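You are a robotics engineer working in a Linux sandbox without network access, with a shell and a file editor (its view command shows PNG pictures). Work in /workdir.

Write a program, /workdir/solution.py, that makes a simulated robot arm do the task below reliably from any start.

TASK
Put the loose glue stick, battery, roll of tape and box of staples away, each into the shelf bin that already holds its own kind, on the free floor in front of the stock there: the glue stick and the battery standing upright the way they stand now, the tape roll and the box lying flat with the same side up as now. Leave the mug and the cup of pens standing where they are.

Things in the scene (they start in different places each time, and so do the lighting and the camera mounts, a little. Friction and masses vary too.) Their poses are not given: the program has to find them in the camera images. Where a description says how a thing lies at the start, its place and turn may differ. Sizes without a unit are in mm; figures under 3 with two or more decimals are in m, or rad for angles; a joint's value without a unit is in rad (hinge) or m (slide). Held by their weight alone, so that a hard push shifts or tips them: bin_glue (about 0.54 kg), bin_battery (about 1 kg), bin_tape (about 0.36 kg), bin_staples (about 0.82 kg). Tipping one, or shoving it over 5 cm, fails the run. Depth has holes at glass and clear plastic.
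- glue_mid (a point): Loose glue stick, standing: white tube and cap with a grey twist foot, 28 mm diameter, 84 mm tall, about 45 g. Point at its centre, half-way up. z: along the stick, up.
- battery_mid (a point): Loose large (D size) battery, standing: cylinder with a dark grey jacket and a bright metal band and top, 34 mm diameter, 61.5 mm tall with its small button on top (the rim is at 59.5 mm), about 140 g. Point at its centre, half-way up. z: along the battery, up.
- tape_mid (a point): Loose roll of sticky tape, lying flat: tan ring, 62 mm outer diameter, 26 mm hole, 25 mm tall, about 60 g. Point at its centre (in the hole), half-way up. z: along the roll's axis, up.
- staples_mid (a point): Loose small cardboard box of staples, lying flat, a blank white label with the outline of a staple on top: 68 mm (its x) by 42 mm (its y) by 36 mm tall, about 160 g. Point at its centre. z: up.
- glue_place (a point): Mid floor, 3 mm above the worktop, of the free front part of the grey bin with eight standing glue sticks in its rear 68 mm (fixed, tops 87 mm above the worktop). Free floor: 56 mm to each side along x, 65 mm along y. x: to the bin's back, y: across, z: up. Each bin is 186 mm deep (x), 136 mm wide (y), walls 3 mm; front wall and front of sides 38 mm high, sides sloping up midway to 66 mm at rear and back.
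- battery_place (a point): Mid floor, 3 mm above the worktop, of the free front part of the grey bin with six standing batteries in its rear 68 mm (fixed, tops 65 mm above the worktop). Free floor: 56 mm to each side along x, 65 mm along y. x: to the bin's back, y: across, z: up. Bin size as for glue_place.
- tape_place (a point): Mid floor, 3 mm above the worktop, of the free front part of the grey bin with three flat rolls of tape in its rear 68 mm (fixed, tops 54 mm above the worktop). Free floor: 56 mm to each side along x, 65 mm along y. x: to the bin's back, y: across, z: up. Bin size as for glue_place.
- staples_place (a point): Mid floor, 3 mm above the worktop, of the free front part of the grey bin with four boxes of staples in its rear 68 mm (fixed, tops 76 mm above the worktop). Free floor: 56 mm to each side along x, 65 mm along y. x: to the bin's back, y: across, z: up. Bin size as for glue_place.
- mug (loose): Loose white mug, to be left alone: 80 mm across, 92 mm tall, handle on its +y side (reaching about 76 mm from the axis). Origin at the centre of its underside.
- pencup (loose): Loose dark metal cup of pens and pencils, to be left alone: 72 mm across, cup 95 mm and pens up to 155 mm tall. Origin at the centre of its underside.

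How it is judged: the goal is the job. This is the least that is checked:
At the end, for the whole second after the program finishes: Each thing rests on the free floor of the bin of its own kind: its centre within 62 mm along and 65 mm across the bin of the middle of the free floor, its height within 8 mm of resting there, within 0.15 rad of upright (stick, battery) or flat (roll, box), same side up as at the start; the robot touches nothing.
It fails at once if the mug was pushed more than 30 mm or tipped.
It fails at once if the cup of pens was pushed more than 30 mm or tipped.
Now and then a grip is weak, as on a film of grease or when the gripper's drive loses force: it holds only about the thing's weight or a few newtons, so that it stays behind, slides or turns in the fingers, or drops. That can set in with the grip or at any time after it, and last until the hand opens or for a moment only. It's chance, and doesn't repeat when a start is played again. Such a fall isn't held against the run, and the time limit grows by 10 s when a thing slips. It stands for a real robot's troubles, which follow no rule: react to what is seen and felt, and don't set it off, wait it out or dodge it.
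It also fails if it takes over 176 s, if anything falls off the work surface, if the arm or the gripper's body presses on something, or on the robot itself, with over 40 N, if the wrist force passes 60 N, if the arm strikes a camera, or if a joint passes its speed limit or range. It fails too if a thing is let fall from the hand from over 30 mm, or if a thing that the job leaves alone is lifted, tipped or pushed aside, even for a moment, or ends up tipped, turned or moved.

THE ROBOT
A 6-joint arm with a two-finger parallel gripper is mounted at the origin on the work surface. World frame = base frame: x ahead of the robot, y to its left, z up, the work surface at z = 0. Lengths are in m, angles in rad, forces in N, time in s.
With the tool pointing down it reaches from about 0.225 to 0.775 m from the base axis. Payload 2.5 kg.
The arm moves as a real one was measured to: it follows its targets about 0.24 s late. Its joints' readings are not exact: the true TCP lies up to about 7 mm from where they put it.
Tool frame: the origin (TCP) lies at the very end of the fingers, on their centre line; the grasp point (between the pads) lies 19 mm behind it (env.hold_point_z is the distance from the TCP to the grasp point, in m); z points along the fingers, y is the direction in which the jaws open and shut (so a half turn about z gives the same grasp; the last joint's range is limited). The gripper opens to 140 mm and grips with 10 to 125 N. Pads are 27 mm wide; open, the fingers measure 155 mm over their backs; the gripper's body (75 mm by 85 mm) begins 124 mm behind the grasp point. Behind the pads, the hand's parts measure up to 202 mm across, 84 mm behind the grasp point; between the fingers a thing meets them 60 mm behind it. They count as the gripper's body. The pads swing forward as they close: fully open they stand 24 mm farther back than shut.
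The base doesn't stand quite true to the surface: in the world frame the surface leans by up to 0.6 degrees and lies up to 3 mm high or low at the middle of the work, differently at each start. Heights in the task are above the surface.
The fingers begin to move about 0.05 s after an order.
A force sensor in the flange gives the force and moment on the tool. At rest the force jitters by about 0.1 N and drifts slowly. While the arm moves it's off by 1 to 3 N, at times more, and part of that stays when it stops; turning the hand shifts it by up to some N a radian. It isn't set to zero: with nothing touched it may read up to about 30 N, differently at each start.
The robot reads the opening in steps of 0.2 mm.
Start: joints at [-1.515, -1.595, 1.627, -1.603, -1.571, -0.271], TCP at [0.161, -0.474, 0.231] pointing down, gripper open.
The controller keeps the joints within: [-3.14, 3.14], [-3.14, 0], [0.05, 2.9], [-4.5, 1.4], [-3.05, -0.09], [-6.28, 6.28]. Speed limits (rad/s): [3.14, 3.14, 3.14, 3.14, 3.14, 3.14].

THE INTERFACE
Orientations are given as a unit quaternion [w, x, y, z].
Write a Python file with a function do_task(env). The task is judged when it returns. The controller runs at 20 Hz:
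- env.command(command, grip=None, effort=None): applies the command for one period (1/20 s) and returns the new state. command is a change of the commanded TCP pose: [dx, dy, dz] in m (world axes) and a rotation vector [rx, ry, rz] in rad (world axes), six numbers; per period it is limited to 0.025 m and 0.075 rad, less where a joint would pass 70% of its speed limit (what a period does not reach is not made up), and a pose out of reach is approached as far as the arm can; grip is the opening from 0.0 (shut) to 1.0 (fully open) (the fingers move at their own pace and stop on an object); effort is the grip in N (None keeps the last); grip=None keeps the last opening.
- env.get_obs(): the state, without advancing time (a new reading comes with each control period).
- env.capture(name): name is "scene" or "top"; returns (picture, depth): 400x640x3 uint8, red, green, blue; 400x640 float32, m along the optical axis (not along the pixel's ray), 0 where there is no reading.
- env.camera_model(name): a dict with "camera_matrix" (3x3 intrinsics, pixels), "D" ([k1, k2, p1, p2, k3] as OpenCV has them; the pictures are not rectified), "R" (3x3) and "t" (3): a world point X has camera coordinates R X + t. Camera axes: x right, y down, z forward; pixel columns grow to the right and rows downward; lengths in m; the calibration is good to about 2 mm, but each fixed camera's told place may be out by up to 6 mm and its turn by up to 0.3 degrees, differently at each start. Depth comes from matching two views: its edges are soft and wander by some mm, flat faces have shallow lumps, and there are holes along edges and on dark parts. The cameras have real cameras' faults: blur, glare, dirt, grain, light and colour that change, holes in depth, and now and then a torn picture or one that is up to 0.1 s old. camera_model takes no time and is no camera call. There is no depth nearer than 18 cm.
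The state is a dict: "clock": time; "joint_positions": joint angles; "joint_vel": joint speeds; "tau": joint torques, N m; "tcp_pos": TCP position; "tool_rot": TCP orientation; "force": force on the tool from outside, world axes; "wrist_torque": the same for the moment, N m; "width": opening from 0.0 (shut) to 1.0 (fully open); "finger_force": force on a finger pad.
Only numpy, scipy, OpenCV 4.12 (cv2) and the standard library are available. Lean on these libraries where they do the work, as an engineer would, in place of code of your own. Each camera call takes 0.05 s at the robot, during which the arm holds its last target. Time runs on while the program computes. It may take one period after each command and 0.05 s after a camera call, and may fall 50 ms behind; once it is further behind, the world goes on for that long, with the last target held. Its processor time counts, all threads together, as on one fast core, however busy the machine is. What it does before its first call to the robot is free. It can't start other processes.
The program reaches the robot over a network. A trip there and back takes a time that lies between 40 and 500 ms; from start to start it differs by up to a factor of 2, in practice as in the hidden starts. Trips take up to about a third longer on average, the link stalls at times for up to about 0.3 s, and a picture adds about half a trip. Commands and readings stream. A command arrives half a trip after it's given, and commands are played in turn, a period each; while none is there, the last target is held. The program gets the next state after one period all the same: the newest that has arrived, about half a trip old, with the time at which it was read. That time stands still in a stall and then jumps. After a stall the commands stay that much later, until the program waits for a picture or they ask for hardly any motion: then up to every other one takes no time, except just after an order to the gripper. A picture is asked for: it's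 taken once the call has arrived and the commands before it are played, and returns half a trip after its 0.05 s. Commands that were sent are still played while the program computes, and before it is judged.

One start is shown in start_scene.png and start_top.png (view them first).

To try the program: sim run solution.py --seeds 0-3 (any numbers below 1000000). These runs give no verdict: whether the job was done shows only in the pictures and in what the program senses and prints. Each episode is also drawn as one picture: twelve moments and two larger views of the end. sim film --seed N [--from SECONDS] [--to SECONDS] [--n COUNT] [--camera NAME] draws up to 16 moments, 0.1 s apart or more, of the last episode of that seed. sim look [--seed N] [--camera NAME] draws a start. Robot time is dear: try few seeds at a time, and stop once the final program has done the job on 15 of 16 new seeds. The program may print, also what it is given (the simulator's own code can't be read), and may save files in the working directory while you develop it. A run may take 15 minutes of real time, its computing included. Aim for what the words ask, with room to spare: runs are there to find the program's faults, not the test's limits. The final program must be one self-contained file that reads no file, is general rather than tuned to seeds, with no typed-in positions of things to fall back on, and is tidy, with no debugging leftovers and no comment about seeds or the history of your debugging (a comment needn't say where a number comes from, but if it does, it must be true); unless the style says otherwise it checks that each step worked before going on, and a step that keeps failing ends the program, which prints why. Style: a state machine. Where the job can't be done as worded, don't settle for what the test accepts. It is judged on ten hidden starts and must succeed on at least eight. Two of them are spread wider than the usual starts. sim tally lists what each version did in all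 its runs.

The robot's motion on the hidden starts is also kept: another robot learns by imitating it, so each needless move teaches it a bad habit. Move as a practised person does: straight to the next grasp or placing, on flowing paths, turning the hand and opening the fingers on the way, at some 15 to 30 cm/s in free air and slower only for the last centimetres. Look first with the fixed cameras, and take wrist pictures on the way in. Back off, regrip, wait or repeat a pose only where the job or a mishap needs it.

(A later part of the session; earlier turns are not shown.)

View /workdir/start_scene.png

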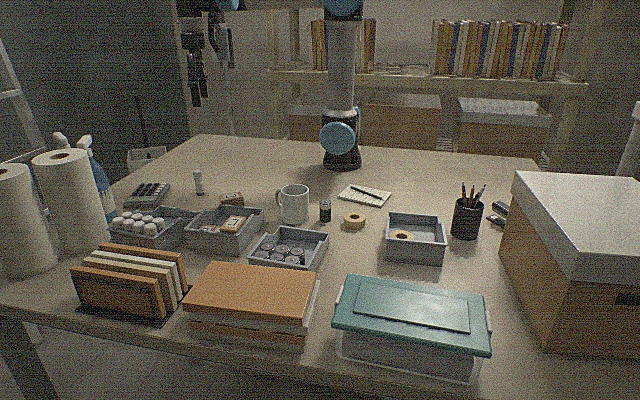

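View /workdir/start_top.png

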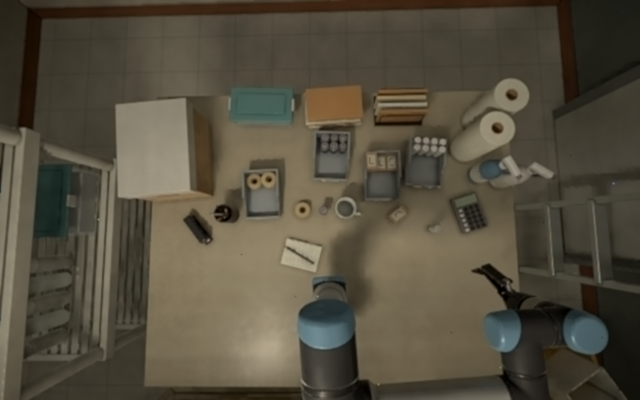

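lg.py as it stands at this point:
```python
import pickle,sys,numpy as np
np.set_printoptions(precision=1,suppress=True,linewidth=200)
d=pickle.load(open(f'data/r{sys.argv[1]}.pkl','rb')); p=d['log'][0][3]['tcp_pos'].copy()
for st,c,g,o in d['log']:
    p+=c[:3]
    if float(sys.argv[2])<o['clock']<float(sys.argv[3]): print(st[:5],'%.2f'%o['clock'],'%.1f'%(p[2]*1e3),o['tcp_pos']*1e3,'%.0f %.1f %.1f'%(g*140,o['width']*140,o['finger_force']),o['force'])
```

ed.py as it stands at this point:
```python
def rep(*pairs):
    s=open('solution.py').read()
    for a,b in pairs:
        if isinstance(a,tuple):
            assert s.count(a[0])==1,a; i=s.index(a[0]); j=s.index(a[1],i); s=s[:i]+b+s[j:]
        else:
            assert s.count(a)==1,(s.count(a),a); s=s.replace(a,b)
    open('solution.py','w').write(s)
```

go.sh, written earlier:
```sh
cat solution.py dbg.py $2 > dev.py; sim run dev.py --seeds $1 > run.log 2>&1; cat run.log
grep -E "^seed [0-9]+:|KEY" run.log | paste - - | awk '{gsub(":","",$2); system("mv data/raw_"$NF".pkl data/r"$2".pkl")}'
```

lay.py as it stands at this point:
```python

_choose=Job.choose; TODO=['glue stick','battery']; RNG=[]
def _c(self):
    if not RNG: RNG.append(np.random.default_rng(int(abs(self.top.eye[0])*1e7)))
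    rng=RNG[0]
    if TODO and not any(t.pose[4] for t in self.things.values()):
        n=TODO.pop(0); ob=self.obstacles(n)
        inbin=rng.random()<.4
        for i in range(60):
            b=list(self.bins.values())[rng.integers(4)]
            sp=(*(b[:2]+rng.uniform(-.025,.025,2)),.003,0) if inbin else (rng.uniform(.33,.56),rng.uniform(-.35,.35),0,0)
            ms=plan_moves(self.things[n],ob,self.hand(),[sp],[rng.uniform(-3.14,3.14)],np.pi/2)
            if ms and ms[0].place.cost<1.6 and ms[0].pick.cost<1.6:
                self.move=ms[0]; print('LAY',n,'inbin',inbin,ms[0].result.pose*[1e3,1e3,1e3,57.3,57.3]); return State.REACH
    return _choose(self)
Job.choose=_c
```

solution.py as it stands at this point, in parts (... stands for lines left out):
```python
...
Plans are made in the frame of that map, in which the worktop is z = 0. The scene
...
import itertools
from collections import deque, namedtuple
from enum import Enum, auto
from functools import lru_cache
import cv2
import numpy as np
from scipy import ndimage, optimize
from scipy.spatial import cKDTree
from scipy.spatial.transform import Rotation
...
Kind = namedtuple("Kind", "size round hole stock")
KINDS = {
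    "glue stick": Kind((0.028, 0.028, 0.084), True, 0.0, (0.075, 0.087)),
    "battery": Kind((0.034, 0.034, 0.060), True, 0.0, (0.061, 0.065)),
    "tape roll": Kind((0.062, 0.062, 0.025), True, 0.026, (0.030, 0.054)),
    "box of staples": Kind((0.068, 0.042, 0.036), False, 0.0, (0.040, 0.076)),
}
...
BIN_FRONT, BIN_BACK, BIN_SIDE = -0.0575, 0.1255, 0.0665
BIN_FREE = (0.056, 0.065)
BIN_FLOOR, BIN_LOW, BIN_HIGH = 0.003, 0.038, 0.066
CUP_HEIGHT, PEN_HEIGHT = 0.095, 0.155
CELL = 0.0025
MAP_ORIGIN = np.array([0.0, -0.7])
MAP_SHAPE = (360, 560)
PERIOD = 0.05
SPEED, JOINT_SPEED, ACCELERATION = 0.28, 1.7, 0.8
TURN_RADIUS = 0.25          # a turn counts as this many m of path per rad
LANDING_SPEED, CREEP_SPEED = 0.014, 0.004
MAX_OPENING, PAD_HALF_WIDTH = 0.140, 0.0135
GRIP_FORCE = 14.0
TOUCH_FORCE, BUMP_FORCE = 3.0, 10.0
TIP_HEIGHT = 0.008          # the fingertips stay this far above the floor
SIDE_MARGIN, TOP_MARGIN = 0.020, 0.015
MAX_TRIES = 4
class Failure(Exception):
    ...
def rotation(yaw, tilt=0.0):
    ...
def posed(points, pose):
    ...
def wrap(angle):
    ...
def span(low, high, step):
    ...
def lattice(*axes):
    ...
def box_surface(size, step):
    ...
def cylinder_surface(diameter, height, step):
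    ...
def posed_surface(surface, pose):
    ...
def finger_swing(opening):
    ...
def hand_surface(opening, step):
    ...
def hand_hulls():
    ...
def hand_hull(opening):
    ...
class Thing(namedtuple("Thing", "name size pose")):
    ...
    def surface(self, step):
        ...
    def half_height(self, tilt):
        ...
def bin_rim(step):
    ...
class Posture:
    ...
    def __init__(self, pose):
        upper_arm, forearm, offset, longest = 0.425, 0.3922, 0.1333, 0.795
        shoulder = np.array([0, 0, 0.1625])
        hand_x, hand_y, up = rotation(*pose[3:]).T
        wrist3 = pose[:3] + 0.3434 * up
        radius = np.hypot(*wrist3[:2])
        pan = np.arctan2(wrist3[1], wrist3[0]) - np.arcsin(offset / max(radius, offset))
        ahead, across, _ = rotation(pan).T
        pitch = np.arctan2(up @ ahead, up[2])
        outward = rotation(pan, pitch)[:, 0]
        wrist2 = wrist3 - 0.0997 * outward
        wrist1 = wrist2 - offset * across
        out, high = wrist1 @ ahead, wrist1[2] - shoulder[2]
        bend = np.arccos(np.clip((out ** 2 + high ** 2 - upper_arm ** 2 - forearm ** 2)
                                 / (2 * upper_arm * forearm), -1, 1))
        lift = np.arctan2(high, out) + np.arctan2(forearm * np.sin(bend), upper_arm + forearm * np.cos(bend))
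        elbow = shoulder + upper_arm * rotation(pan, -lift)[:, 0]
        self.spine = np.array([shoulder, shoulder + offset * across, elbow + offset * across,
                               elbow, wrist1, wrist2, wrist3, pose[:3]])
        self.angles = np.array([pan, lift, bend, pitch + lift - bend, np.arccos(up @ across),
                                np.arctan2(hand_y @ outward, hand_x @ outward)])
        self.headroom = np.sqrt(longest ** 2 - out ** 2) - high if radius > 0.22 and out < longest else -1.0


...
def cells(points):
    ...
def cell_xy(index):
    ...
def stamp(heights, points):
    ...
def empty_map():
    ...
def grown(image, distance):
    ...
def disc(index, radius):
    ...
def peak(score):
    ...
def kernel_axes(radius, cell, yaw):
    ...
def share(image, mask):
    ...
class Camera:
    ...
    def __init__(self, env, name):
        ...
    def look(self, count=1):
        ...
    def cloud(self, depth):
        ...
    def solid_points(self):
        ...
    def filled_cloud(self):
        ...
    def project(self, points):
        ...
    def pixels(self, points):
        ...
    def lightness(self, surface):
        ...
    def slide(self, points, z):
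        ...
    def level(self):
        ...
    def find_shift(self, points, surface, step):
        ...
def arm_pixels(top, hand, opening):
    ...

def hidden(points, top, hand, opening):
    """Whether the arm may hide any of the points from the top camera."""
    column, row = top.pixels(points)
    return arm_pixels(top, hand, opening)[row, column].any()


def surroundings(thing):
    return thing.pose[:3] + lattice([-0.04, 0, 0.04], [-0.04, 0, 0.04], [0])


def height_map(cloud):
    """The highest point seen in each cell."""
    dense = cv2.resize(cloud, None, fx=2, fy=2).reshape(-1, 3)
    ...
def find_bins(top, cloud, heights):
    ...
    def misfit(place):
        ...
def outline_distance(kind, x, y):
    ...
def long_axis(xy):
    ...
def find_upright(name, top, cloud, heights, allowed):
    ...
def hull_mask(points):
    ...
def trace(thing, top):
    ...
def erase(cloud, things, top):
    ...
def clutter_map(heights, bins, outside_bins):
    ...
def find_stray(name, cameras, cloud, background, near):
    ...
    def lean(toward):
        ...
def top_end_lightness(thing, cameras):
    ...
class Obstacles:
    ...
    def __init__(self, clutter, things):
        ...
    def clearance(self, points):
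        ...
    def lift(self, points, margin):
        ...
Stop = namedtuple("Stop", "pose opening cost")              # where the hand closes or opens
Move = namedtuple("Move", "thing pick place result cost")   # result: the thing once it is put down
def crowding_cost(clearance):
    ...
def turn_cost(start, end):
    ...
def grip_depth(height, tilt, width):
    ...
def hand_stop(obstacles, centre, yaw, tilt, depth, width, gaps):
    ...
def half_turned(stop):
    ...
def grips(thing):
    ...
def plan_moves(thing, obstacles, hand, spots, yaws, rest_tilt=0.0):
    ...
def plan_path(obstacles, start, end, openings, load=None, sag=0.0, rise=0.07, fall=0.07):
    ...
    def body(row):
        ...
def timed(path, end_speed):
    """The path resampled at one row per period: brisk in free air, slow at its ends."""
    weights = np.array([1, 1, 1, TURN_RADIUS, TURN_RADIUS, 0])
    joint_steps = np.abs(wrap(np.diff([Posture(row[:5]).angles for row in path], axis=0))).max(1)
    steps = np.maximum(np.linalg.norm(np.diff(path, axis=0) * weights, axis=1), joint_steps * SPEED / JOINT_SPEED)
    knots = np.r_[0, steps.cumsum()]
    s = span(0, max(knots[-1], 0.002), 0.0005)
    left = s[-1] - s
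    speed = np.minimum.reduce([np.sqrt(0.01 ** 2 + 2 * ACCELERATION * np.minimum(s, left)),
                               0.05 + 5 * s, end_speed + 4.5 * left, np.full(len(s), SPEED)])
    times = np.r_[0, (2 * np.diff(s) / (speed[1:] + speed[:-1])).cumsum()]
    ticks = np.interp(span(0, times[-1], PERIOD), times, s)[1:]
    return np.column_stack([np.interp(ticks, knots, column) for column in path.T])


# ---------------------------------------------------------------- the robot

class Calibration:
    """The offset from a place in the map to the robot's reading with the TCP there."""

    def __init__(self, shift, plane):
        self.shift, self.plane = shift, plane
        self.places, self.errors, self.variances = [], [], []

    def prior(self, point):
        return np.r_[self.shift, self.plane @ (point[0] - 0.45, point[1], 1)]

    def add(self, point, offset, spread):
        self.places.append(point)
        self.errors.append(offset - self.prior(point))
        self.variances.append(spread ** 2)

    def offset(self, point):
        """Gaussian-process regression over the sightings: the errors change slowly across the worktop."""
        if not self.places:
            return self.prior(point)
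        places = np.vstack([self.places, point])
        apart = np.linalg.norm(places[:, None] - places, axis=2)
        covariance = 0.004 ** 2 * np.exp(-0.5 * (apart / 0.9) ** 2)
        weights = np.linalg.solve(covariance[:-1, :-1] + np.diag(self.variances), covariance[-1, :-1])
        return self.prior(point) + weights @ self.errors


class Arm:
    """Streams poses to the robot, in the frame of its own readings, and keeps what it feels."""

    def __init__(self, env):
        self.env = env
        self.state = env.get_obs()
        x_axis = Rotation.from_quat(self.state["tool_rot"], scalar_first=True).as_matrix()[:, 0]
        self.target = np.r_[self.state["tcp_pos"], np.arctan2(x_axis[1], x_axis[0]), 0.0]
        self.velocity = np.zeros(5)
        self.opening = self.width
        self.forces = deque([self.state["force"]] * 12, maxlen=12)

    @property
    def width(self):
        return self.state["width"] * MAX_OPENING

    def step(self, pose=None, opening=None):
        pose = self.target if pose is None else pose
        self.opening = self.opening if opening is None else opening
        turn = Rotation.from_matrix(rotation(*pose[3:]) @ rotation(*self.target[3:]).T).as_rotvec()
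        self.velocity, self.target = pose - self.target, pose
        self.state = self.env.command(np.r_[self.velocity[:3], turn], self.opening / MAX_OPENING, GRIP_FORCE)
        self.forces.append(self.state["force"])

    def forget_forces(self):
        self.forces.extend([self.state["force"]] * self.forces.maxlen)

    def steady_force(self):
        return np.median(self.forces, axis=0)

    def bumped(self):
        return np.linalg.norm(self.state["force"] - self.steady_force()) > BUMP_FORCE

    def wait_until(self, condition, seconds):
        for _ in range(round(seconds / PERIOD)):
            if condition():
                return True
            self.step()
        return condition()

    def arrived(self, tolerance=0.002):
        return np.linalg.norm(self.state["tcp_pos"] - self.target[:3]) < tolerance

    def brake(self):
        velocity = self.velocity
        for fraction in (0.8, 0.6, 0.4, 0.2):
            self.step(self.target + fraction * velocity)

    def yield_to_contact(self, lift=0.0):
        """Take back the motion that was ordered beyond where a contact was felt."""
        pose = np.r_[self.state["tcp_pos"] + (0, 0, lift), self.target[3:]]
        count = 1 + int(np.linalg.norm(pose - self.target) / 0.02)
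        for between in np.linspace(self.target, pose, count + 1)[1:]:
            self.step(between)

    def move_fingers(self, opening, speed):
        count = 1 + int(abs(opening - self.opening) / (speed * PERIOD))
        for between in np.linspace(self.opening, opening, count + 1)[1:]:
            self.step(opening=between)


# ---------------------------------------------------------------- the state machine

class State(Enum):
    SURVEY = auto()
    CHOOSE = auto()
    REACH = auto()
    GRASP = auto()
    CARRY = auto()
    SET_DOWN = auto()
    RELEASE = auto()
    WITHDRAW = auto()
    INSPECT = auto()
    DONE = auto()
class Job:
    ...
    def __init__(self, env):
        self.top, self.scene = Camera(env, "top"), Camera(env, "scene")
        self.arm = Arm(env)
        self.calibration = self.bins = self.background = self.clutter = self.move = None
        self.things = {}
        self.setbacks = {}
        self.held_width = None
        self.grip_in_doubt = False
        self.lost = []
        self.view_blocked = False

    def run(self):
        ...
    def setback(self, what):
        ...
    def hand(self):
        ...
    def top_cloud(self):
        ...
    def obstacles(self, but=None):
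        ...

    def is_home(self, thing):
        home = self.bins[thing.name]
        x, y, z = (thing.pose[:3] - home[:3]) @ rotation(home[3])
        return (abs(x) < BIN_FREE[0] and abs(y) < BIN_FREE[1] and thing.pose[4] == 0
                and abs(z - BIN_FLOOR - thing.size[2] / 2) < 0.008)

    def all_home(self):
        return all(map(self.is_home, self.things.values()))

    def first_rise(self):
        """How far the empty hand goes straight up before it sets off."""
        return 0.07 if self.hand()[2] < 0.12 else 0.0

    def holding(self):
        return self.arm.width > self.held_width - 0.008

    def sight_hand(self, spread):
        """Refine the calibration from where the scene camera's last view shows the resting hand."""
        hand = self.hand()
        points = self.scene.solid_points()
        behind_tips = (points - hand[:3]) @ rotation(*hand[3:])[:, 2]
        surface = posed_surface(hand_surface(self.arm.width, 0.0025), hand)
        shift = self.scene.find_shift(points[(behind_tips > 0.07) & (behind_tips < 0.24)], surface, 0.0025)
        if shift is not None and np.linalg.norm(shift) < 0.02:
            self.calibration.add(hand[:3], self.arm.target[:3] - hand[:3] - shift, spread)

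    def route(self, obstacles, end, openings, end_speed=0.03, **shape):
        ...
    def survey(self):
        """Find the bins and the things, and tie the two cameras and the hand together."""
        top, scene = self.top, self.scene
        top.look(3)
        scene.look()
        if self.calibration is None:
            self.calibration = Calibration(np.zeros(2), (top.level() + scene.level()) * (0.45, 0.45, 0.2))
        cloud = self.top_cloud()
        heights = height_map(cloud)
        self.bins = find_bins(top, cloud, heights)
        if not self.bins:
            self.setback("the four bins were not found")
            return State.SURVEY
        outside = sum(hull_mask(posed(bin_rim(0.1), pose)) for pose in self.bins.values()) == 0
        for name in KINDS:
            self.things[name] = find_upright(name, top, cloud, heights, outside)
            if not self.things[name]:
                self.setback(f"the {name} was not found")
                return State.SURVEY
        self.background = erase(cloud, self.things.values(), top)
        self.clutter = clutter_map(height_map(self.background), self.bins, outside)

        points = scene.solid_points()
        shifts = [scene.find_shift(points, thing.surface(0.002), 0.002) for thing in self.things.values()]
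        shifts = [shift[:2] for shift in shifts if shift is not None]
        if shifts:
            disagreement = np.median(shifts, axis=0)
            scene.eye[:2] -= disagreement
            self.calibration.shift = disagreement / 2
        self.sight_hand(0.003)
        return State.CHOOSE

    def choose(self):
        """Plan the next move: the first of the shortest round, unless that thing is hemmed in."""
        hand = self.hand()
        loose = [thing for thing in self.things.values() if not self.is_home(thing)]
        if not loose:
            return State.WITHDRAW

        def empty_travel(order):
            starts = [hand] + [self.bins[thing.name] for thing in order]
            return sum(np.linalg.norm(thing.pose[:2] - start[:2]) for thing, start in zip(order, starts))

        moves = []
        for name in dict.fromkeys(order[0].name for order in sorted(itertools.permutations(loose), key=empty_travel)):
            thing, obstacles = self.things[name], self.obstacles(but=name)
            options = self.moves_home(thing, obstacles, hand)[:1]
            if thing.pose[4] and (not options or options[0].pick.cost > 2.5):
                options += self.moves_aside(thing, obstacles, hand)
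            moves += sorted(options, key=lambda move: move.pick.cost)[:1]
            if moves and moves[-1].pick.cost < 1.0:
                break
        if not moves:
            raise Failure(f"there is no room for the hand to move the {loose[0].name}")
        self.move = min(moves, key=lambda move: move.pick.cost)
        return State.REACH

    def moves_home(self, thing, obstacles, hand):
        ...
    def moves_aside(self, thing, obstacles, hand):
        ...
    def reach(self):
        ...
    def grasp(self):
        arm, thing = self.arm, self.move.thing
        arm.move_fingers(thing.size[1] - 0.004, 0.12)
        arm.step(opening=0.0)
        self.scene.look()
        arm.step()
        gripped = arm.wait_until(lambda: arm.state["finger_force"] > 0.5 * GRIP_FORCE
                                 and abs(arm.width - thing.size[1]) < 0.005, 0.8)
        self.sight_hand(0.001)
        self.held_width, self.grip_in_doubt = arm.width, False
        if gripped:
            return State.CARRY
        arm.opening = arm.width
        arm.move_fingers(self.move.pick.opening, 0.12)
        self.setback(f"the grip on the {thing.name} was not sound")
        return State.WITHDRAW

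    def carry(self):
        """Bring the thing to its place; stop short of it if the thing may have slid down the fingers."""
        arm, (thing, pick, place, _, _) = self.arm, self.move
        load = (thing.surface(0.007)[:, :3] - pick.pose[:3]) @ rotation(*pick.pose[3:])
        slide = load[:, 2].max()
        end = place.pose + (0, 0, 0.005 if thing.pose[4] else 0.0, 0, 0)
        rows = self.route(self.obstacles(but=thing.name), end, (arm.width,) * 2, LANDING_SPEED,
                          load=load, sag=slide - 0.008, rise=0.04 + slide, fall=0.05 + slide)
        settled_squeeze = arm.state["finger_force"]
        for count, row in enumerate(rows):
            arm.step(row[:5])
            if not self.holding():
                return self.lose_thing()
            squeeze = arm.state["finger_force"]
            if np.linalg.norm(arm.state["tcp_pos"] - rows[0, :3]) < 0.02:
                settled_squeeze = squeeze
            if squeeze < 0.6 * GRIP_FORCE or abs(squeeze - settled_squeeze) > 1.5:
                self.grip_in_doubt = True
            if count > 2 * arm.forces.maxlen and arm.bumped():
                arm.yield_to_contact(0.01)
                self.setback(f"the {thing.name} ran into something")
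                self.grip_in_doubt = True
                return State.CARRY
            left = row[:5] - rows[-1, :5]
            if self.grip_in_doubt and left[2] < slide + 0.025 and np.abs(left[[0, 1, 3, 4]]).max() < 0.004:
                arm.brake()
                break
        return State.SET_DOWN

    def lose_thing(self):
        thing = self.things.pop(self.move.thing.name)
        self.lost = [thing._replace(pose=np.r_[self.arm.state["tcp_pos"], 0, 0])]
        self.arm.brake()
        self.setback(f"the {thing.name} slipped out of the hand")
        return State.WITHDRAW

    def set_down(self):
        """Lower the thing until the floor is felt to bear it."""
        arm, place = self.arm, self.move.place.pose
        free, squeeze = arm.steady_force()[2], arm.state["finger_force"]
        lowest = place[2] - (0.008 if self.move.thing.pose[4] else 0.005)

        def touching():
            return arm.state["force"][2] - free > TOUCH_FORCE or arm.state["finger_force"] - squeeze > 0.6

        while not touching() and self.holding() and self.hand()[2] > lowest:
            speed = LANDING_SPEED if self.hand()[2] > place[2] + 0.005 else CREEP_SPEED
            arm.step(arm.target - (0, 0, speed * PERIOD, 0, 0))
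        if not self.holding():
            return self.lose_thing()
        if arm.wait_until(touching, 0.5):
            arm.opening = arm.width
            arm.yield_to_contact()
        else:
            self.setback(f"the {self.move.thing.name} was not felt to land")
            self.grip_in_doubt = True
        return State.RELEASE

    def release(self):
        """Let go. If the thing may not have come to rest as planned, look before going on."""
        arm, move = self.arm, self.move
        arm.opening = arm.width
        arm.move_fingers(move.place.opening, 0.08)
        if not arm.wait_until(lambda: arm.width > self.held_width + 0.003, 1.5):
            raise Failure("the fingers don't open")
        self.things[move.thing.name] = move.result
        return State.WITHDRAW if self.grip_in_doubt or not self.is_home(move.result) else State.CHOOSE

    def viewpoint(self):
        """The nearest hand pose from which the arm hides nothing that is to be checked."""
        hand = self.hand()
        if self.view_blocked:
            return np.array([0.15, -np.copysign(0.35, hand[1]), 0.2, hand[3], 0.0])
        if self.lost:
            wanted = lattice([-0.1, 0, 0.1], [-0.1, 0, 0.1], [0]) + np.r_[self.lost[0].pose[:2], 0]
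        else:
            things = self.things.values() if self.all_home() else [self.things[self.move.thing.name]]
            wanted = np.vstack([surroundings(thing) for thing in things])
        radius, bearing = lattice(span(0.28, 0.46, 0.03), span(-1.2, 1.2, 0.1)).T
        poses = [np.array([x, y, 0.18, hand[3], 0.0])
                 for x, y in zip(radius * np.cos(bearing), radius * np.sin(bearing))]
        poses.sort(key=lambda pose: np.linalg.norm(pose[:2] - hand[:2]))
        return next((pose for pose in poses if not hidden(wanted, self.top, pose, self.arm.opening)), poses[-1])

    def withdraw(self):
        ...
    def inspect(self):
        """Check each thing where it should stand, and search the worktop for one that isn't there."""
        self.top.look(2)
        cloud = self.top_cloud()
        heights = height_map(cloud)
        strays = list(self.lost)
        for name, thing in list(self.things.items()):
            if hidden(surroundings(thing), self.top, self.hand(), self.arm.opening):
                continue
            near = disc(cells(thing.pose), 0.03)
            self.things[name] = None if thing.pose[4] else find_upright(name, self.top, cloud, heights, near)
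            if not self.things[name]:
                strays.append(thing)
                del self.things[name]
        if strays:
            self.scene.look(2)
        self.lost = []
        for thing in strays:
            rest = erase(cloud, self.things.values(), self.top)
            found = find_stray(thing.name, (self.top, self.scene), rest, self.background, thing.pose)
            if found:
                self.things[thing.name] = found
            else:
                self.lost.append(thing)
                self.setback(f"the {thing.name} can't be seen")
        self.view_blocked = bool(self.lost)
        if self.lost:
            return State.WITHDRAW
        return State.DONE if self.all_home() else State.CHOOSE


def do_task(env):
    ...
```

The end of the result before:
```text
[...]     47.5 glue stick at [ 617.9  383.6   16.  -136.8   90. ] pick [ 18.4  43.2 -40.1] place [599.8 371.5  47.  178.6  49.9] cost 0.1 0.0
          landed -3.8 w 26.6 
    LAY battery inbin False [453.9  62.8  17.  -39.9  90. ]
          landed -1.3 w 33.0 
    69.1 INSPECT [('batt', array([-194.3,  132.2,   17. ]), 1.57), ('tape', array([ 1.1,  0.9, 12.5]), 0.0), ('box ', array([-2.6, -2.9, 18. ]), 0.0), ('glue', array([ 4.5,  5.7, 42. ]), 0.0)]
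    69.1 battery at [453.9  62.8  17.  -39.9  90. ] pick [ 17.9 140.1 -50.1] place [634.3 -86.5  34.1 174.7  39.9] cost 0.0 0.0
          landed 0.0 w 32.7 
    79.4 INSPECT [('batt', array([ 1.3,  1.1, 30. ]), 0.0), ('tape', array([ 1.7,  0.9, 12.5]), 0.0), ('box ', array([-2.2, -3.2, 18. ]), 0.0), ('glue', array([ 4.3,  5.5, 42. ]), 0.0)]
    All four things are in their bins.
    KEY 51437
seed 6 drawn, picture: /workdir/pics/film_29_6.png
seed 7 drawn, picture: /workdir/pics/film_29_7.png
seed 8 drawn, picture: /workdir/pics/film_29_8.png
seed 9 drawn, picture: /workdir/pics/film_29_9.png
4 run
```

```bash
cd /workdir; python3 lg.py 9 37.2 38.7; echo; python3 lg.py 9 44.3 45.2; echo; python3 lg.py 9 51 52.3;echo; python3 lg.py 8 4.5 5.9; python3 - <<'E'
import pickle,numpy as np,itertools
for s in (0,1,2,3,4,5,6,8,9):
    L=pickle.load(open(f'data/r{s}.pkl','rb'))['log']
    print(s,[tuple(round(float(x),1) for x in (f[0],min(f),max(f),np.ptp(f[14:] or [0]))) for k,g in itertools.groupby(L,lambda x:x[0]) if k=='carry' for f in [[x[3]['finger_force'] for x in g]]])
E
```

View /workdir/pics/film_29_7.png

```text
reach 37.22 12.0 [608.  377.4  24.7] 58 57.9 0.0 [-13.9  -1.7 -11.7]
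reach 37.29 12.0 [607.9 377.6  19.8] 58 57.9 0.0 [-13.3  -0.2 -10.5]
grasp 37.33 12.0 [607.9 377.7  17.7] 52 57.9 0.0 [-13.4  -1.5 -10.7]
grasp 37.39 12.0 [607.8 377.8  15.7] 47 57.9 0.0 [-13.5  -1.2 -10.6]
grasp 37.44 12.0 [607.8 377.8  14.5] 41 57.9 0.0 [-13.4  -1.1 -10.7]
grasp 37.48 12.0 [607.8 377.8  13.9] 35 57.9 0.0 [-13.4  -1.5 -10.9]
grasp 37.53 12.0 [607.8 377.8  13.2] 30 54.3 0.0 [-13.4  -1.4 -11.2]
grasp 37.58 12.0 [607.8 377.8  12.8] 24 48.5 0.0 [-13.7  -1.2 -11.1]
grasp 37.63 12.0 [607.8 377.9  12.5] 0 42.8 0.0 [-13.5  -1.3 -11.2]
grasp 37.99 12.0 [607.9 377.9  12.2] 0 26.8 14.6 [-13.4  -1.4  -9.9]
carry 38.02 13.4 [607.9 377.9  12.2] 0 27.5 5.7 [-13.4  -1.5 -10.4]
carry 38.07 16.6 [607.8 377.9  12.1] 0 27.7 3.3 [-13.4  -1.4 -10.4]
carry 38.13 20.7 [607.8 377.9  12.1] 0 27.7 2.8 [-13.5  -1.5 -10.6]
carry 38.18 26.0 [607.8 377.9  12. ] 0 27.7 2.8 [-13.3  -1.1 -10.5]
carry 38.24 32.7 [607.8 377.9  12.1] 0 27.7 2.8 [-13.3  -1.2 -10.8]
carry 38.29 41.4 [607.8 377.9  12.2] 0 27.7 2.7 [-13.7  -1.  -10.9]
carry 38.33 52.5 [607.8 377.8  12.8] 0 27.7 2.6 [-13.6  -1.2 -11.4]
carry 38.39 66.0 [607.7 377.8  14.5] 0 27.7 2.3 [-13.3  -1.1 -11.5]
carry 38.44 79.8 [607.8 377.8  16.9] 0 27.7 1.7 [-13.3  -0.9 -11.9]
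carry 38.49 93.7 [607.8 377.8  20.1] 0 27.3 1.5 [-13.8  -1.1 -11.5]
carry 38.54 107.5 [607.9 377.9  24.5] 0 24.0 2.3 [-13.6  -1.7 -11.2]
carry 38.59 119.3 [608.1 378.   30.6] 0 12.1 2.6 [-13.6  -1.7  -7.9]
carry 38.64 128.7 [608.1 377.9  37.5] 0 0.5 0.0 [-13.5  -1.2 -12.3]
carry 38.69 135.7 [608.2 377.9  46. ] 0 0.0 0.0 [-13.9  -1.2 -12.1]

grasp 44.32 13.7 [607.1 376.   16.2] 41 57.9 0.0 [-13.3  -1.7 -11.4]
grasp 44.39 13.7 [607.2 376.1  15. ] 35 57.9 0.0 [-13.7  -1.4 -10.7]
grasp 44.44 13.7 [607.2 376.1  14.6] 30 57.0 0.0 [-13.6  -1.4 -10.3]
grasp 44.48 13.7 [607.2 376.1  14.3] 24 52.7 0.0 [-13.7  -1.5 -10.6]
grasp 44.53 13.7 [607.3 376.1  14.1] 0 46.9 0.0 [-13.7  -1.7 -10.6]
grasp 44.93 13.7 [607.4 376.1  13.9] 0 26.6 15.2 [-13.6  -1.5  -9.5]
carry 44.98 15.2 [607.4 376.1  13.8] 0 27.3 6.7 [-13.7  -1.4 -10.2]
carry 45.04 18.3 [607.3 376.1  13.8] 0 27.5 5.2 [-13.4  -1.3 -10. ]
carry 45.09 22.4 [607.4 376.1  13.8] 0 27.5 5.1 [-13.4  -1.3 -10.1]
carry 45.12 27.7 [607.3 376.1  13.8] 0 27.5 5.1 [-13.5  -1.4 -10.1]
carry 45.18 34.4 [607.4 376.1  13.8] 0 27.5 5.0 [-13.3  -1.5 -10.4]

reach 51.02 14.3 [608.1 375.4  30.4] 58 57.9 0.0 [-13.2  -1.6 -10.8]
reach 51.07 14.3 [608.5 375.6  26.9] 58 57.9 0.0 [-13.2  -0.9 -11.1]
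reach 51.12 14.3 [608.9 375.7  23.4] 58 57.9 0.0 [-14.4  -0.7 -11. ]
reach 51.16 14.3 [609.1 375.8  21. ] 58 57.9 0.0 [-13.8  -1.5 -11. ]
grasp 51.22 14.3 [609.3 375.8  18.7] 52 57.9 0.0 [-13.4  -1.9 -11. ]
grasp 51.25 14.3 [609.4 375.9  17.7] 47 57.9 0.0 [-13.8  -1.2 -11.3]
grasp 51.32 14.3 [609.5 375.9  16.2] 41 57.9 0.0 [-13.5  -1.5 -10.5]
grasp 51.35 14.3 [609.5 375.9  15.8] 35 57.9 0.0 [-13.9  -1.5 -10.4]
grasp 51.42 14.3 [609.5 376.   15.1] 30 57.0 0.0 [-13.7  -1.4 -10.7]
grasp 51.46 14.3 [609.5 376.   14.9] 24 52.7 0.0 [-13.8  -1.3 -10.5]
grasp 51.52 14.3 [609.6 376.   14.6] 0 46.0 0.0 [-13.8  -1.2 -10.9]
grasp 51.89 14.3 [609.7 376.   14.4] 0 26.6 15.1 [-14.4  -1.7  -9.6]
carry 51.94 15.7 [609.7 376.   14.4] 0 26.6 15.1 [-14.3  -1.7  -9.4]
carry 51.99 18.9 [609.7 376.   14.4] 0 26.6 15.1 [-14.5  -1.6  -9.3]
carry 52.02 23.0 [609.7 376.   14.4] 0 26.6 15.1 [-14.4  -1.7  -9.4]
carry 52.08 28.2 [609.7 376.   14.4] 0 26.6 15.1 [-14.5  -1.6  -9.4]
carry 52.12 35.0 [609.7 376.   14.4] 0 26.6 15.1 [-14.5  -1.9  -9.3]
carry 52.19 43.6 [609.6 376.   14.6] 0 26.6 15.0 [-13.6  -1.4 -11.4]
carry 52.23 54.6 [609.5 375.9  15. ] 0 26.6 15.0 [-13.9  -1.4 -11.6]
carry 52.27 68.0 [609.5 375.9  16.1] 0 26.6 15.0 [-13.6  -1.5 -11.6]

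grasp 4.53 40.4 [ 334.9 -325.3   43.4] 47 57.9 0.0 [-2.2  2.9  8.1]
grasp 4.58 40.4 [ 334.9 -325.3   42.4] 41 57.9 0.0 [-2.   2.5  8.5]
grasp 4.63 40.4 [ 335.  -325.2   41.7] 35 57.9 0.0 [-1.9  2.7  8.3]
grasp 4.68 40.4 [ 335.  -325.2   41.3] 30 54.3 0.0 [-2.1  2.8  8.1]
grasp 4.73 40.4 [ 335.  -325.2   41. ] 24 48.5 0.0 [-1.9  2.7  7.9]
grasp 4.78 40.4 [ 335.  -325.2   40.8] 0 42.8 0.0 [-2.   2.9  8. ]
grasp 5.12 40.4 [ 335.  -325.2   40.5] 0 26.6 15.3 [-2.3  2.9  8.9]
carry 5.17 41.9 [ 335.  -325.2   40.5] 0 27.0 10.9 [-2.1  2.8  8.8]
carry 5.22 45.0 [ 335.  -325.2   40.4] 0 27.7 2.0 [-1.9  2.9  8.4]
carry 5.28 49.1 [ 335.  -325.2   40.4] 0 27.7 1.4 [-2.1  3.   8.4]
carry 5.33 54.3 [ 335.  -325.2   40.4] 0 27.7 1.4 [-2.   2.8  8.3]
carry 5.36 61.0 [ 335.  -325.2   40.5] 0 27.7 1.3 [-2.2  2.6  8.1]
carry 5.42 69.5 [ 335.  -325.2   40.8] 0 27.7 1.3 [-2.2  2.4  7.7]
carry 5.46 80.5 [ 335.  -325.1   41.5] 0 27.7 1.3 [-2.   2.7  7.8]
carry 5.53 93.8 [ 335.  -325.2   43.8] 0 26.1 19.1 [-2.   2.1  6.5]
carry 5.58 107.6 [ 335.  -325.2   46.5] 0 26.1 19.1 [-2.4  2.2  6.5]
carry 5.61 121.4 [ 335.  -325.2   48.9] 0 26.1 19.1 [-1.9  1.7  6.6]
carry 5.67 134.7 [ 335.  -325.2   54.5] 0 26.1 19.1 [-3.2  1.7  5.2]
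carry 5.71 145.1 [ 335.  -325.2   59.7] 0 26.1 19.1 [-2.1  2.3  5.3]
carry 5.78 151.7 [ 335.1 -325.3   70.4] 0 26.1 19.1 [-1.4  2.7  6.6]
carry 5.83 155.9 [ 335.1 -325.5   80.2] 0 26.1 19.1 [-1.   4.   6.7]
carry 5.87 158.4 [ 335.2 -325.6   89.3] 0 26.1 19.1 [-2.4  2.7  6.5]
0 [(13.9, 13.8, 14.2, 0.0), (14.0, 13.6, 14.0, 0.0), (13.9, 4.3, 16.8, 12.5), (14.0, 13.8, 14.0, 0.0)]
1 [(14.1, 13.9, 14.1, 0.0), (13.7, 13.6, 13.8, 0.0), (14.4, 14.1, 14.4, 0.0), (13.1, 13.0, 13.5, 0.0)]
2 [(14.5, 14.0, 14.5, 0.0), (14.3, 14.2, 14.3, 0.0), (13.7, 13.7, 14.2, 0.0), (13.9, 13.8, 13.9, 0.0)]
3 [(13.8, 13.7, 13.8, 0.0), (13.6, 13.6, 14.3, 0.0), (15.5, 15.1, 15.5, 0.0), (14.0, 13.8, 14.1, 0.0)]
4 [(13.8, 13.6, 13.8, 0.0), (15.1, 14.6, 15.2, 0.0), (14.7, 14.3, 14.7, 0.0), (14.0, 13.7, 14.0, 0.0)]
5 [(14.9, 14.5, 14.9, 0.1), (14.3, 14.2, 14.3, 0.0), (14.0, 13.8, 14.0, 0.0), (14.0, 11.4, 19.8, 0.0)]
6 [(15.9, 15.8, 15.9, 0.0), (14.7, 14.2, 14.7, 0.0), (15.1, 14.8, 15.1, 0.0), (16.3, 15.9, 16.3, 0.0), (15.8, 15.5, 15.8, 0.1), (13.8, 13.8, 14.2, 0.0)]
8 [(10.9, 1.3, 19.1, 0.0), (13.9, 13.7, 13.9, 0.0), (14.3, 13.8, 14.3, 0.0), (15.1, 15.0, 15.1, 0.0), (15.5, 15.3, 15.5, 0.0), (16.3, 16.0, 16.3, 0.0), (13.7, 13.7, 14.2, 0.0)]
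9 [(16.2, 16.0, 16.2, 0.0), (14.0, 13.6, 14.0, 0.0), (14.0, 13.8, 14.0, 0.0), (13.8, 13.7, 14.2, 0.0), (5.7, 0.0, 5.7, 0.0), (6.7, 0.0, 6.7, 0.0), (15.1, 15.0, 15.1, 0.0), (16.5, 16.3, 16.5, 0.0), (16.5, 16.3, 16.5, 0.0)]
```

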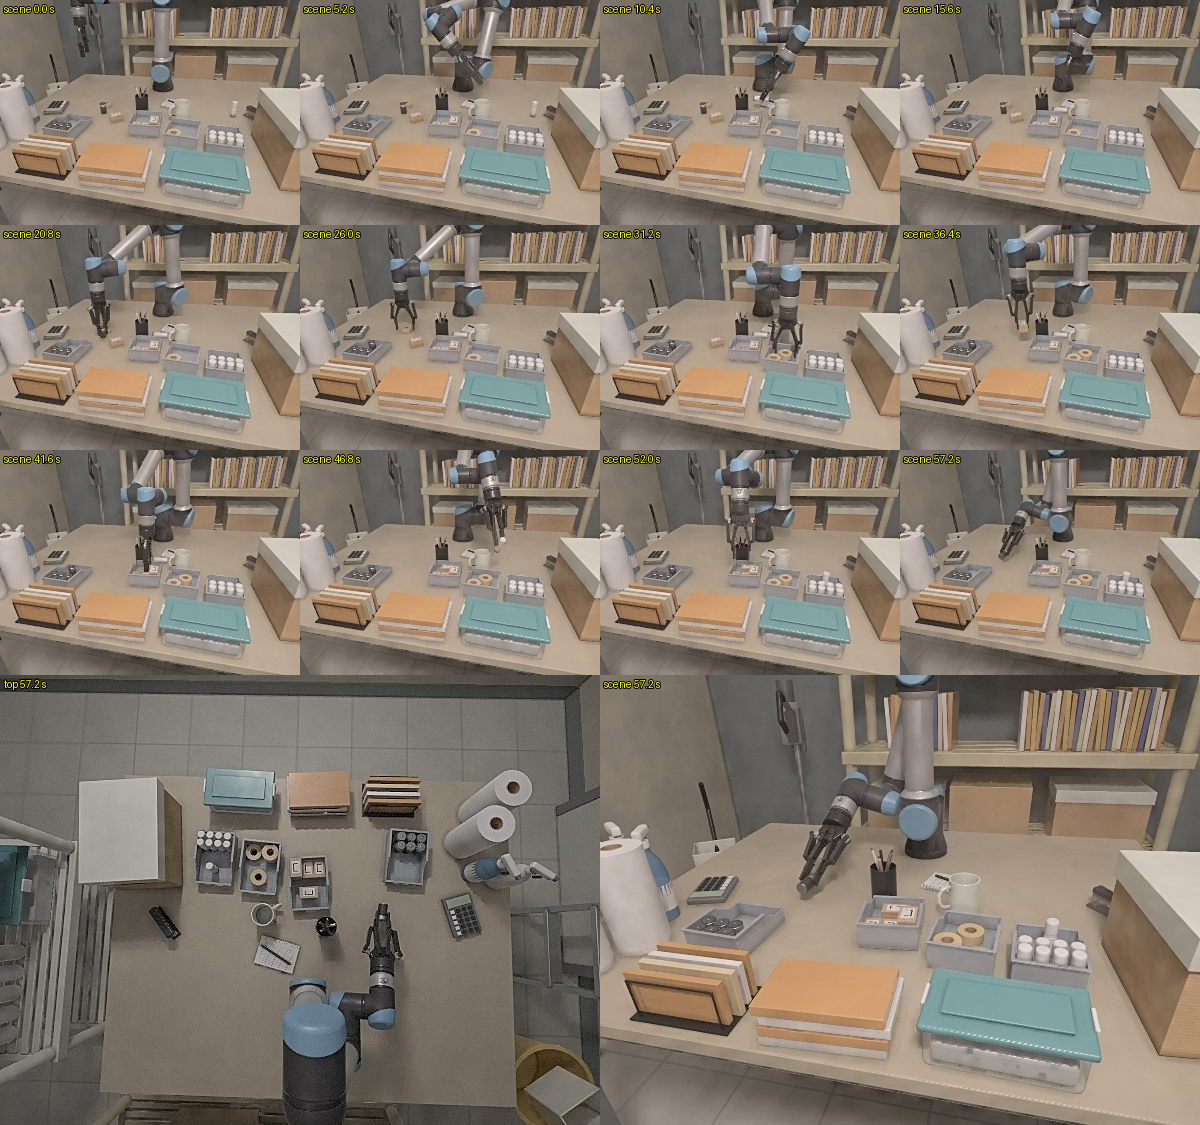

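```bash
cd /workdir; python3 - <<'E'
from ed import rep
rep(('''        self.headroom = np.sqrt(longest ** 2 - out ** 2) - high if radius > 0.22 and out < longest else -1.0
''','''        folded = radius < 0.22 or np.hypot(out, high) < 0.28
        self.headroom = -1.0 if folded or out > longest else np.sqrt(longest ** 2 - out ** 2) - high
'''),
('    CARRY = auto()\n','    REGRIP = auto()\n    CARRY = auto()\n'),
('''            squeeze = arm.state["finger_force"]
''','''            squeeze = arm.state["finger_force"]
            weak = squeeze < 0.6 * GRIP_FORCE
            if weak and np.linalg.norm(arm.target - self.grip_pose) < 0.022:
                return State.REGRIP
'''),
('if squeeze < 0.6 * GRIP_FORCE or abs','if weak or abs'),
('''    def carry(self):''','''    def regrip(self):
        """The grip gave way before the thing left the floor: let go, to take hold anew."""
        arm = self.arm
        arm.step(self.grip_pose, self.held_width + 0.004)
        self.let_go(self.held_width + 0.012)
        self.setback(f"the grip on the {self.move.thing.name} was weak")
        return State.GRASP

    def carry(self):'''),
('''        self.held_width, self.grip_in_doubt = arm.width, False
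        if gripped:
            return State.CARRY
        arm.opening = arm.width
''','''        self.held_width, self.grip_pose, self.grip_in_doubt = arm.width, arm.target, False
        self.unchecked.add(thing.name)
        if gripped:
            return State.CARRY
        if abs(arm.width - thing.size[1]) < 0.005:
            return State.REGRIP
        arm.opening = arm.width
'''),
('> 0.5 * GRIP_FORCE','> 0.6 * GRIP_FORCE'),
('''        self.held_width = None
''','''        self.unchecked = set()  # things that were handled and have not been seen since
        self.held_width = self.grip_pose = None
'''),
(('        arm, move = self.arm, self.move\n','        self.things[move.thing.name] = move.result'),'''        move = self.move
        self.let_go(move.place.opening)
'''),
('''    def sight_hand(''','''    def let_go(self, opening):
        arm = self.arm
        arm.opening = max(arm.opening, arm.width)
        arm.move_fingers(opening, 0.08)
        if not arm.wait_until(lambda: arm.width > self.held_width + 0.003, 1.5):
            raise Failure("the fingers don't open")

    def sight_hand('''),
('''            arm.opening = arm.width
            arm.yield_to_contact()''','''            arm.opening = arm.width + 0.002
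            arm.yield_to_contact()'''),
('''            things = self.things.values() if self.all_home() else [self.things[self.move.thing.name]]
            wanted = np.vstack([surroundings(thing) for thing in things])
''','''            names = self.unchecked | {self.move.thing.name}
            wanted = np.vstack([surroundings(self.things[name], 0.045) for name in names])
'''),
('wanted = lattice([-0.1, 0, 0.1], [-0.1, 0, 0.1], [0]) + np.r_[self.lost[0].pose[:2], 0]','wanted = surroundings(self.lost[0], 0.1)'),
('np.r_[self.arm.state["tcp_pos"], 0, 0])]','np.r_[self.arm.state["tcp_pos"][:2], 0, 0, 0])]'),
('''def surroundings(thing):
    return thing.pose[:3] + lattice([-0.04, 0, 0.04], [-0.04, 0, 0.04], [0])''','''def surroundings(thing, distance):
    return thing.pose[:3] + distance * lattice([-1, 0, 1], [-1, 0, 1], [0])'''),
('hidden(surroundings(thing),','hidden(surroundings(thing, 0.035),'),
('return State.DONE if self.all_home() else State.CHOOSE','return State.CHOOSE'),
('''        if not loose:
            return State.WITHDRAW
''','''        if not loose:
            return State.WITHDRAW if self.unchecked else State.DONE
'''),
('''    def all_home(self):
        return all(map(self.is_home, self.things.values()))

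''',''),
('''                continue
            near = disc''','''                if name in self.unchecked and not self.lost:
                    self.setback(f"the arm hides the {name}")
                continue
            self.unchecked.discard(name)
            near = disc'''),
('''                self.things[thing.name] = found
''','''                self.things[thing.name] = found
                self.unchecked.discard(thing.name)
'''),
('''        for name in dict.fromkeys(order[0].name for order in sorted(itertools.permutations(loose), key=empty_travel)):
''','''        unfinished = [thing for thing in loose if self.move and thing.name == self.move.thing.name]
        firsts = [order[0] for order in sorted(itertools.permutations(loose), key=empty_travel)]
        for name in dict.fromkeys(thing.name for thing in unfinished + firsts):
'''),
('"""Plan the next move: the first of the shortest round, unless that thing is hemmed in."""','"""Plan the next move: finish a thing begun, or start the shortest round; a hemmed-in thing waits."""'))
E
sed "s/TODO=\['glue stick','battery'\]/TODO=['box of staples','tape roll']/" lay.py > lay2.py
cat > slide.py <<'E'

_reach=Job.reach
def _r(self):
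    m=self.move; dz={'glue stick':.04,'battery':.03,'tape roll':.008,'box of staples':.015}[m.thing.name]
    self.move=m._replace(pick=m.pick._replace(pose=m.pick.pose+(0,0,dz,0,0))); r=_reach(self); self.move=m; return r
Job.reach=_r
E
cat > drop.py <<'E'

_step=Arm.step; N=[0]
def _st(self,pose=None,opening=None):
    if CUR[0]=='carry':
        N[0]+=1
        if N[0]==24: opening=self.width+.006
        if N[0]==28: opening=0.
    _step(self,pose,opening)
Arm.step=_st
E
bash go.sh 10-11 lay2.py | grep -v sight;  bash go.sh 12 slide.py | grep -v sight; bash go.sh 13 drop.py | grep -v sight
```

```text
seed 10: ran (70.42 s, 2.17 s of it while the program computed)
  peaks (forces smoothed over 0.04 s; joint_speed as a share of its limit): {'wrist_N': 21.59, 'joint_speed': 0.54}
  printed:
    0.0 box of staples at [ 372.6 -361.4   18.  -157.     0. ] pick [   6.7 -157.     0. ] place [ 580.7 -384.1    9.7  176.1    0. ] cost 0.0 0.0
          landed -0.3 w 42.8 
    LAY tape roll inbin True [621.2  11.1  34.  156.9  90. ]
          landed 3.7 w 60.0 
       STRAY tape roll ((0.062, 0.062, 0.025), array([626.8,  17.9,  31.5, 160.1,  90. ]))
    17.4 INSPECT [('glue', array([-48.8, 343.7,  42. ]), 0.0), ('batt', array([-241.4,  451.2,   30. ]), 0.0), ('box ', array([ 2.1,  0.6, 18. ]), 0.0), ('tape', array([  65.3, -266.7,   31.5]), 1.57)]
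    17.4 glue stick at [528.4 147.   42.  160.    0. ] pick [ 25. 160.   0.] place [ 544.5 -199.8   28.   174.6    0. ] cost 0.0 0.0
          landed -0.9 w 27.5 
    24.4 tape roll at [626.8  17.9  31.5 160.1  90. ] pick [ 14.5 160.1   0. ] place [425.  25.  14.  90.   0.] cost 4.2 0.0
          landed -1.9 w 62.3 
       STRAY tape roll ((0.062, 0.062, 0.025), array([430.8,  24.9,  31.1, 268.9,  90. ]))
    37.0 INSPECT [('glue', array([ 1.7, -2.8, 42. ]), 0.0), ('batt', array([-240.6,  451.7,   30. ]), 0.0), ('box ', array([ 0.4,  1.2, 18. ]), 0.0), ('tape', array([-130.8, -261.5,   31.1]), 1.57)]
    37.0 tape roll at [430.8  24.9  31.1 268.9  90. ] pick [ 35.5 448.9 -40.1] place [559.6 270.2  19.1 179.5  49.9] cost 0.0 4.6
    41.9 s: the grip on the tape roll was not sound
       STRAY tape roll ((0.062, 0.062, 0.025), array([433.4,  25.1,  31.1, -89.6,  90. ]))
    43.5 INSPECT [('glue', array([ 1.7, -2.8, 42. ]), 0.0), ('batt', array([-241.6,  451.2,   30. ]), 0.0), ('box ', array([ 1.5,  0.2, 18. ]), 0.0), ('tape', array([-128.2, -261.3,   31.1]), 1.57)]
    43.5 tape roll at [433.4  25.1  31.1 -89.6  90. ] pick [ 35.4  90.4 -40.1] place [559.6 270.2  19.1 179.5  49.9] cost 0.0 4.6
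    48.3 s: the grip on the tape roll was not sound
       STRAY tape roll ((0.062, 0.062, 0.025), array([438.6,  27.7,  31.1, -86. ,  90. ]))
    50.0 INSPECT [('glue', array([ 1.7, -2.8, 42. ]), 0.0), ('batt', array([-239.7,  450.9,   30. ]), 0.0), ('box ', array([ 1.5,  0.8, 18. ]), 0.0), ('tape', array([-123. , -258.7,   31.1]), 1.57)]
    50.0 tape roll at [438.6  27.7  31.1 -86.   90. ] pick [ 35.4  94.  -40.1] place [559.6 270.2  19.1 179.5  49.9] cost 0.0 4.6
          landed 5.9 w 57.0 
    57.8 battery at [401.6 479.7  30.  160.    0. ] pick [ 13. 160.   0.] place [607.8  12.6  16.  175.8   0. ] cost 0.0 0.0
            61.79 carry z 76 w 33.4>33.2 F 15.7
          landed 5.2 w 33.4 DOUBT
    68.4 INSPECT [('glue', array([ 1.7, -2.8, 42. ]), 0.0), ('batt', array([ 8.2, -9.6, 30. ]), 0.0), ('box ', array([ 1.1,  0. , 18. ]), 0.0), ('tape', array([  1.5, -13.8,  12.5]), 0.0)]
    All four things are in their bins.
    KEY 76766
seed 11: ran (7.58 s, 0.99 s of it while the program computed)
  peaks (forces smoothed over 0.04 s; joint_speed as a share of its limit): {'wrist_N': 3.46, 'joint_speed': 0.21}
  printed:
    LAY box of staples inbin False [ 337.  -117.1   34.  -118.7   90. ]
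    Stopped: there is no free path for the hand.
    KEY 45656
seed 10 drawn, picture: /workdir/pics/film_31_10.png
seed 11 drawn, picture: /workdir/pics/film_31_11.png
2 run
seed 12: ran (42.29 s, 1.26 s of it while the program computed)
  peaks (forces smoothed over 0.04 s; joint_speed as a share of its limit): {'wrist_N': 51.89, 'joint_speed': 0.22}
  printed:
    0.0 glue stick at [ 490.  -241.3   42.    10.     0. ] pick [25. 10.  0.] place [566.2 386.1  28.    3.7   0. ] cost 0.8 0.0
            8.96 carry z 65 w 27.0>27.0 F 18.0
            9.01 carry z 61 w 27.0>27.0 F 21.7
            9.06 carry z 56 w 27.0>27.0 F 26.0
            9.11 carry z 52 w 27.0>27.0 F 22.2
    9.1 s: the glue stick ran into something
            9.16 carry z 48 w 27.0>27.0 F 24.3
            9.32 carry z 45 w 27.0>27.0 F 21.0
          landed 17.1 w 27.0 DOUBT
    14.2 INSPECT [('glue', array([-4.6,  4.5, 42. ]), 0.0), ('batt', array([-318.2,  397.2,   30. ]), 0.0), ('tape', array([ -28.8, -333.5,   12.5]), 0.0), ('box ', array([-231.4,  781.4,   18. ]), 0.0)]
    14.2 battery at [330.8 335.5  30.    0.    0. ] pick [13.  0.  0.] place [617.6 -85.   16.   -4.4   0. ] cost 0.0 0.0
            19.88 carry z 45 w 32.7>32.7 F 17.6
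            19.93 carry z 42 w 32.7>32.7 F 19.4
            19.98 carry z 38 w 32.7>32.7 F 21.4
    20.0 s: the battery ran into something
            20.03 carry z 35 w 32.7>33.0 F 23.1
            20.08 carry z 32 w 33.0>33.0 F 24.6
            20.19 carry z 32 w 33.0>32.7 F 21.5
            22.63 set_down z 32 w 32.7>33.0 F 22.1
          landed 13.9 w 32.7 DOUBT
    24.4 INSPECT [('glue', array([-5.1,  3.5, 42. ]), 0.0), ('batt', array([ 1.5,  0.4, 30. ]), 0.0), ('tape', array([ -28.8, -333.5,   12.5]), 0.0), ('box ', array([-231.2,  780.4,   18. ]), 0.0)]
    24.4 tape roll at [ 466.3 -152.    12.5    0.     0. ] pick [4.6 0.  0. ] place [521.5 178.1   7.6  -4.6   0. ] cost 0.0 0.8
            29.87 set_down z 14 w 61.1>61.1 F 16.1
          landed 9.2 w 61.1 
    30.2 box of staples at [391.6 438.7  18.   70.8   0. ] pick [ 6.7 70.8  0. ] place [ 554.1 -358.9    9.7   85.     0. ] cost 0.0 0.4
            38.12 set_down z 23 w 41.2>41.2 F 18.1
          landed 11.8 w 41.2 
    40.3 INSPECT [('glue', array([-5.8,  4.5, 42. ]), 0.0), ('batt', array([ 1.9, -0.2, 30. ]), 0.0), ('tape', array([ 1.6, -1.7, 12.5]), 0.0), ('box ', array([ 0.9,  0. , 18. ]), 0.0)]
    All four things are in their bins.
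    KEY 48945
seed 12 drawn, picture: /workdir/pics/film_32_12.png
1 run
seed 13: ran (49.25 s, 1.78 s of it while the program computed)
  peaks (forces smoothed over 0.04 s; joint_speed as a share of its limit): {'wrist_N': 16.37, 'joint_speed': 0.41}
  printed:
    0.0 box of staples at [ 430.5 -274.3   18.   112.4    0. ] pick [  6.7 292.4  -0. ] place [638.2 -88.2   9.7 269.4  -0. ] cost 0.0 0.0
            6.63 carry z 110 w 41.4>47.2 F 0.0
            6.68 carry z 110 w 47.2>47.4 F 0.0
            6.93 carry z 98 w 47.4>12.6 F 0.0
            6.99 set_down z 90 w 12.6>0.7 F 0.0
            7.03 set_down z 85 w 0.7>0.0 F 0.0
    7.1 s: the box of staples slipped out of the hand
          landed 21.7 w 41.4 DOUBT
       light [0.08, 0.0]
       STRAY box of staples ((0.068, 0.042, 0.036), array([ 437.2, -217.6,   34. ,  177.9,   90. ]))
    9.0 INSPECT [('glue', array([-122.1, -261.9,   42. ]), 0.0), ('batt', array([ -28. , -245.7,   30. ]), 0.0), ('tape', array([-153.1,  634.8,   12.5]), 0.0), ('box ', array([-199.6, -131.6,   34. ]), 1.57)]
    9.0 box of staples at [ 437.2 -217.6   34.   177.9   90. ] pick [ 17.  357.9  -0. ] place [ 425. -225.   17.  405.   -0.] cost 0.0 0.0
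            14.65 carry z 12 w 38.9>38.7 F 12.7
          landed 1.2 w 38.9 
       light [-0.05, 0.0]
       STRAY box of staples ((0.042, 0.068, 0.036), array([ 427.4, -228.9,   45.9,  353.4,   90. ]))
    19.6 INSPECT [('glue', array([-120.1, -261.5,   42. ]), 0.0), ('batt', array([ -27.4, -245.8,   30. ]), 0.0), ('tape', array([-152.6,  634.8,   12.5]), 0.0), ('box ', array([-209.3, -143.1,   45.9]), 1.57)]
    19.6 box of staples at [ 427.4 -228.9   45.9  353.4   90. ] pick [ 42.5 353.4  60.2] place [641.6 -88.2  15.1  -0.6 -29.8] cost 0.0 0.4
    25.6 s: the grip on the box of staples was not sound
       light [-0.02, 0.0]
       STRAY box of staples ((0.042, 0.068, 0.036), array([ 425. , -227.3,   44.2,  360.1,   90. ]))
    27.6 INSPECT [('glue', array([-122. , -262.1,   42. ]), 0.0), ('batt', array([ -27.9, -245.7,   30. ]), 0.0), ('tape', array([-153.6,  635.5,   12.5]), 0.0), ('box ', array([-211.8, -141.4,   44.2]), 1.57)]
    27.6 box of staples at [ 425.  -227.3   44.2  360.1   90. ] pick [ 40.8 360.1  60.2] place [641.6 -88.2  15.1  -0.6 -29.8] cost 0.0 0.4
    33.2 s: the grip on the box of staples was not sound
       light [-0.01, 0.0]
       STRAY box of staples ((0.042, 0.068, 0.036), array([ 424.2, -227.4,   45.6,  356.6,   90. ]))
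    35.0 INSPECT [('glue', array([-122.9, -262. ,   42. ]), 0.0), ('batt', array([ -28.4, -245.9,   30. ]), 0.0), ('tape', array([-152.8,  635.1,   12.5]), 0.0), ('box ', array([-212.5, -141.6,   45.6]), 1.57)]
    35.0 box of staples at [ 424.2 -227.4   45.6  356.6   90. ] pick [ 42.2 356.6  60.2] place [641.6 -88.2  15.1  -0.6 -29.8] cost 0.0 0.4
    40.6 s: the grip on the box of staples was not sound
       light [0.03, 0.0]
       STRAY box of staples ((0.042, 0.068, 0.036), array([ 426.9, -227.9,   45.9,  178.6,   90. ]))
    42.5 INSPECT [('glue', array([-122.6, -262.9,   42. ]), 0.0), ('batt', array([ -29. , -245.2,   30. ]), 0.0), ('tape', array([-153. ,  635. ,   12.5]), 0.0), ('box ', array([-209.8, -142. ,   45.9]), 1.57)]
    42.5 box of staples at [ 426.9 -227.9   45.9  178.6   90. ] pick [ 28.9 358.6  -0. ] place [ 425. -225.    4.  405.   -0.] cost 0.0 0.0
    Stopped: the grip on the box of staples was not sound, 4 times.
    KEY 16141
seed 13 drawn, picture: /workdir/pics/film_33_13.png
1 run
```

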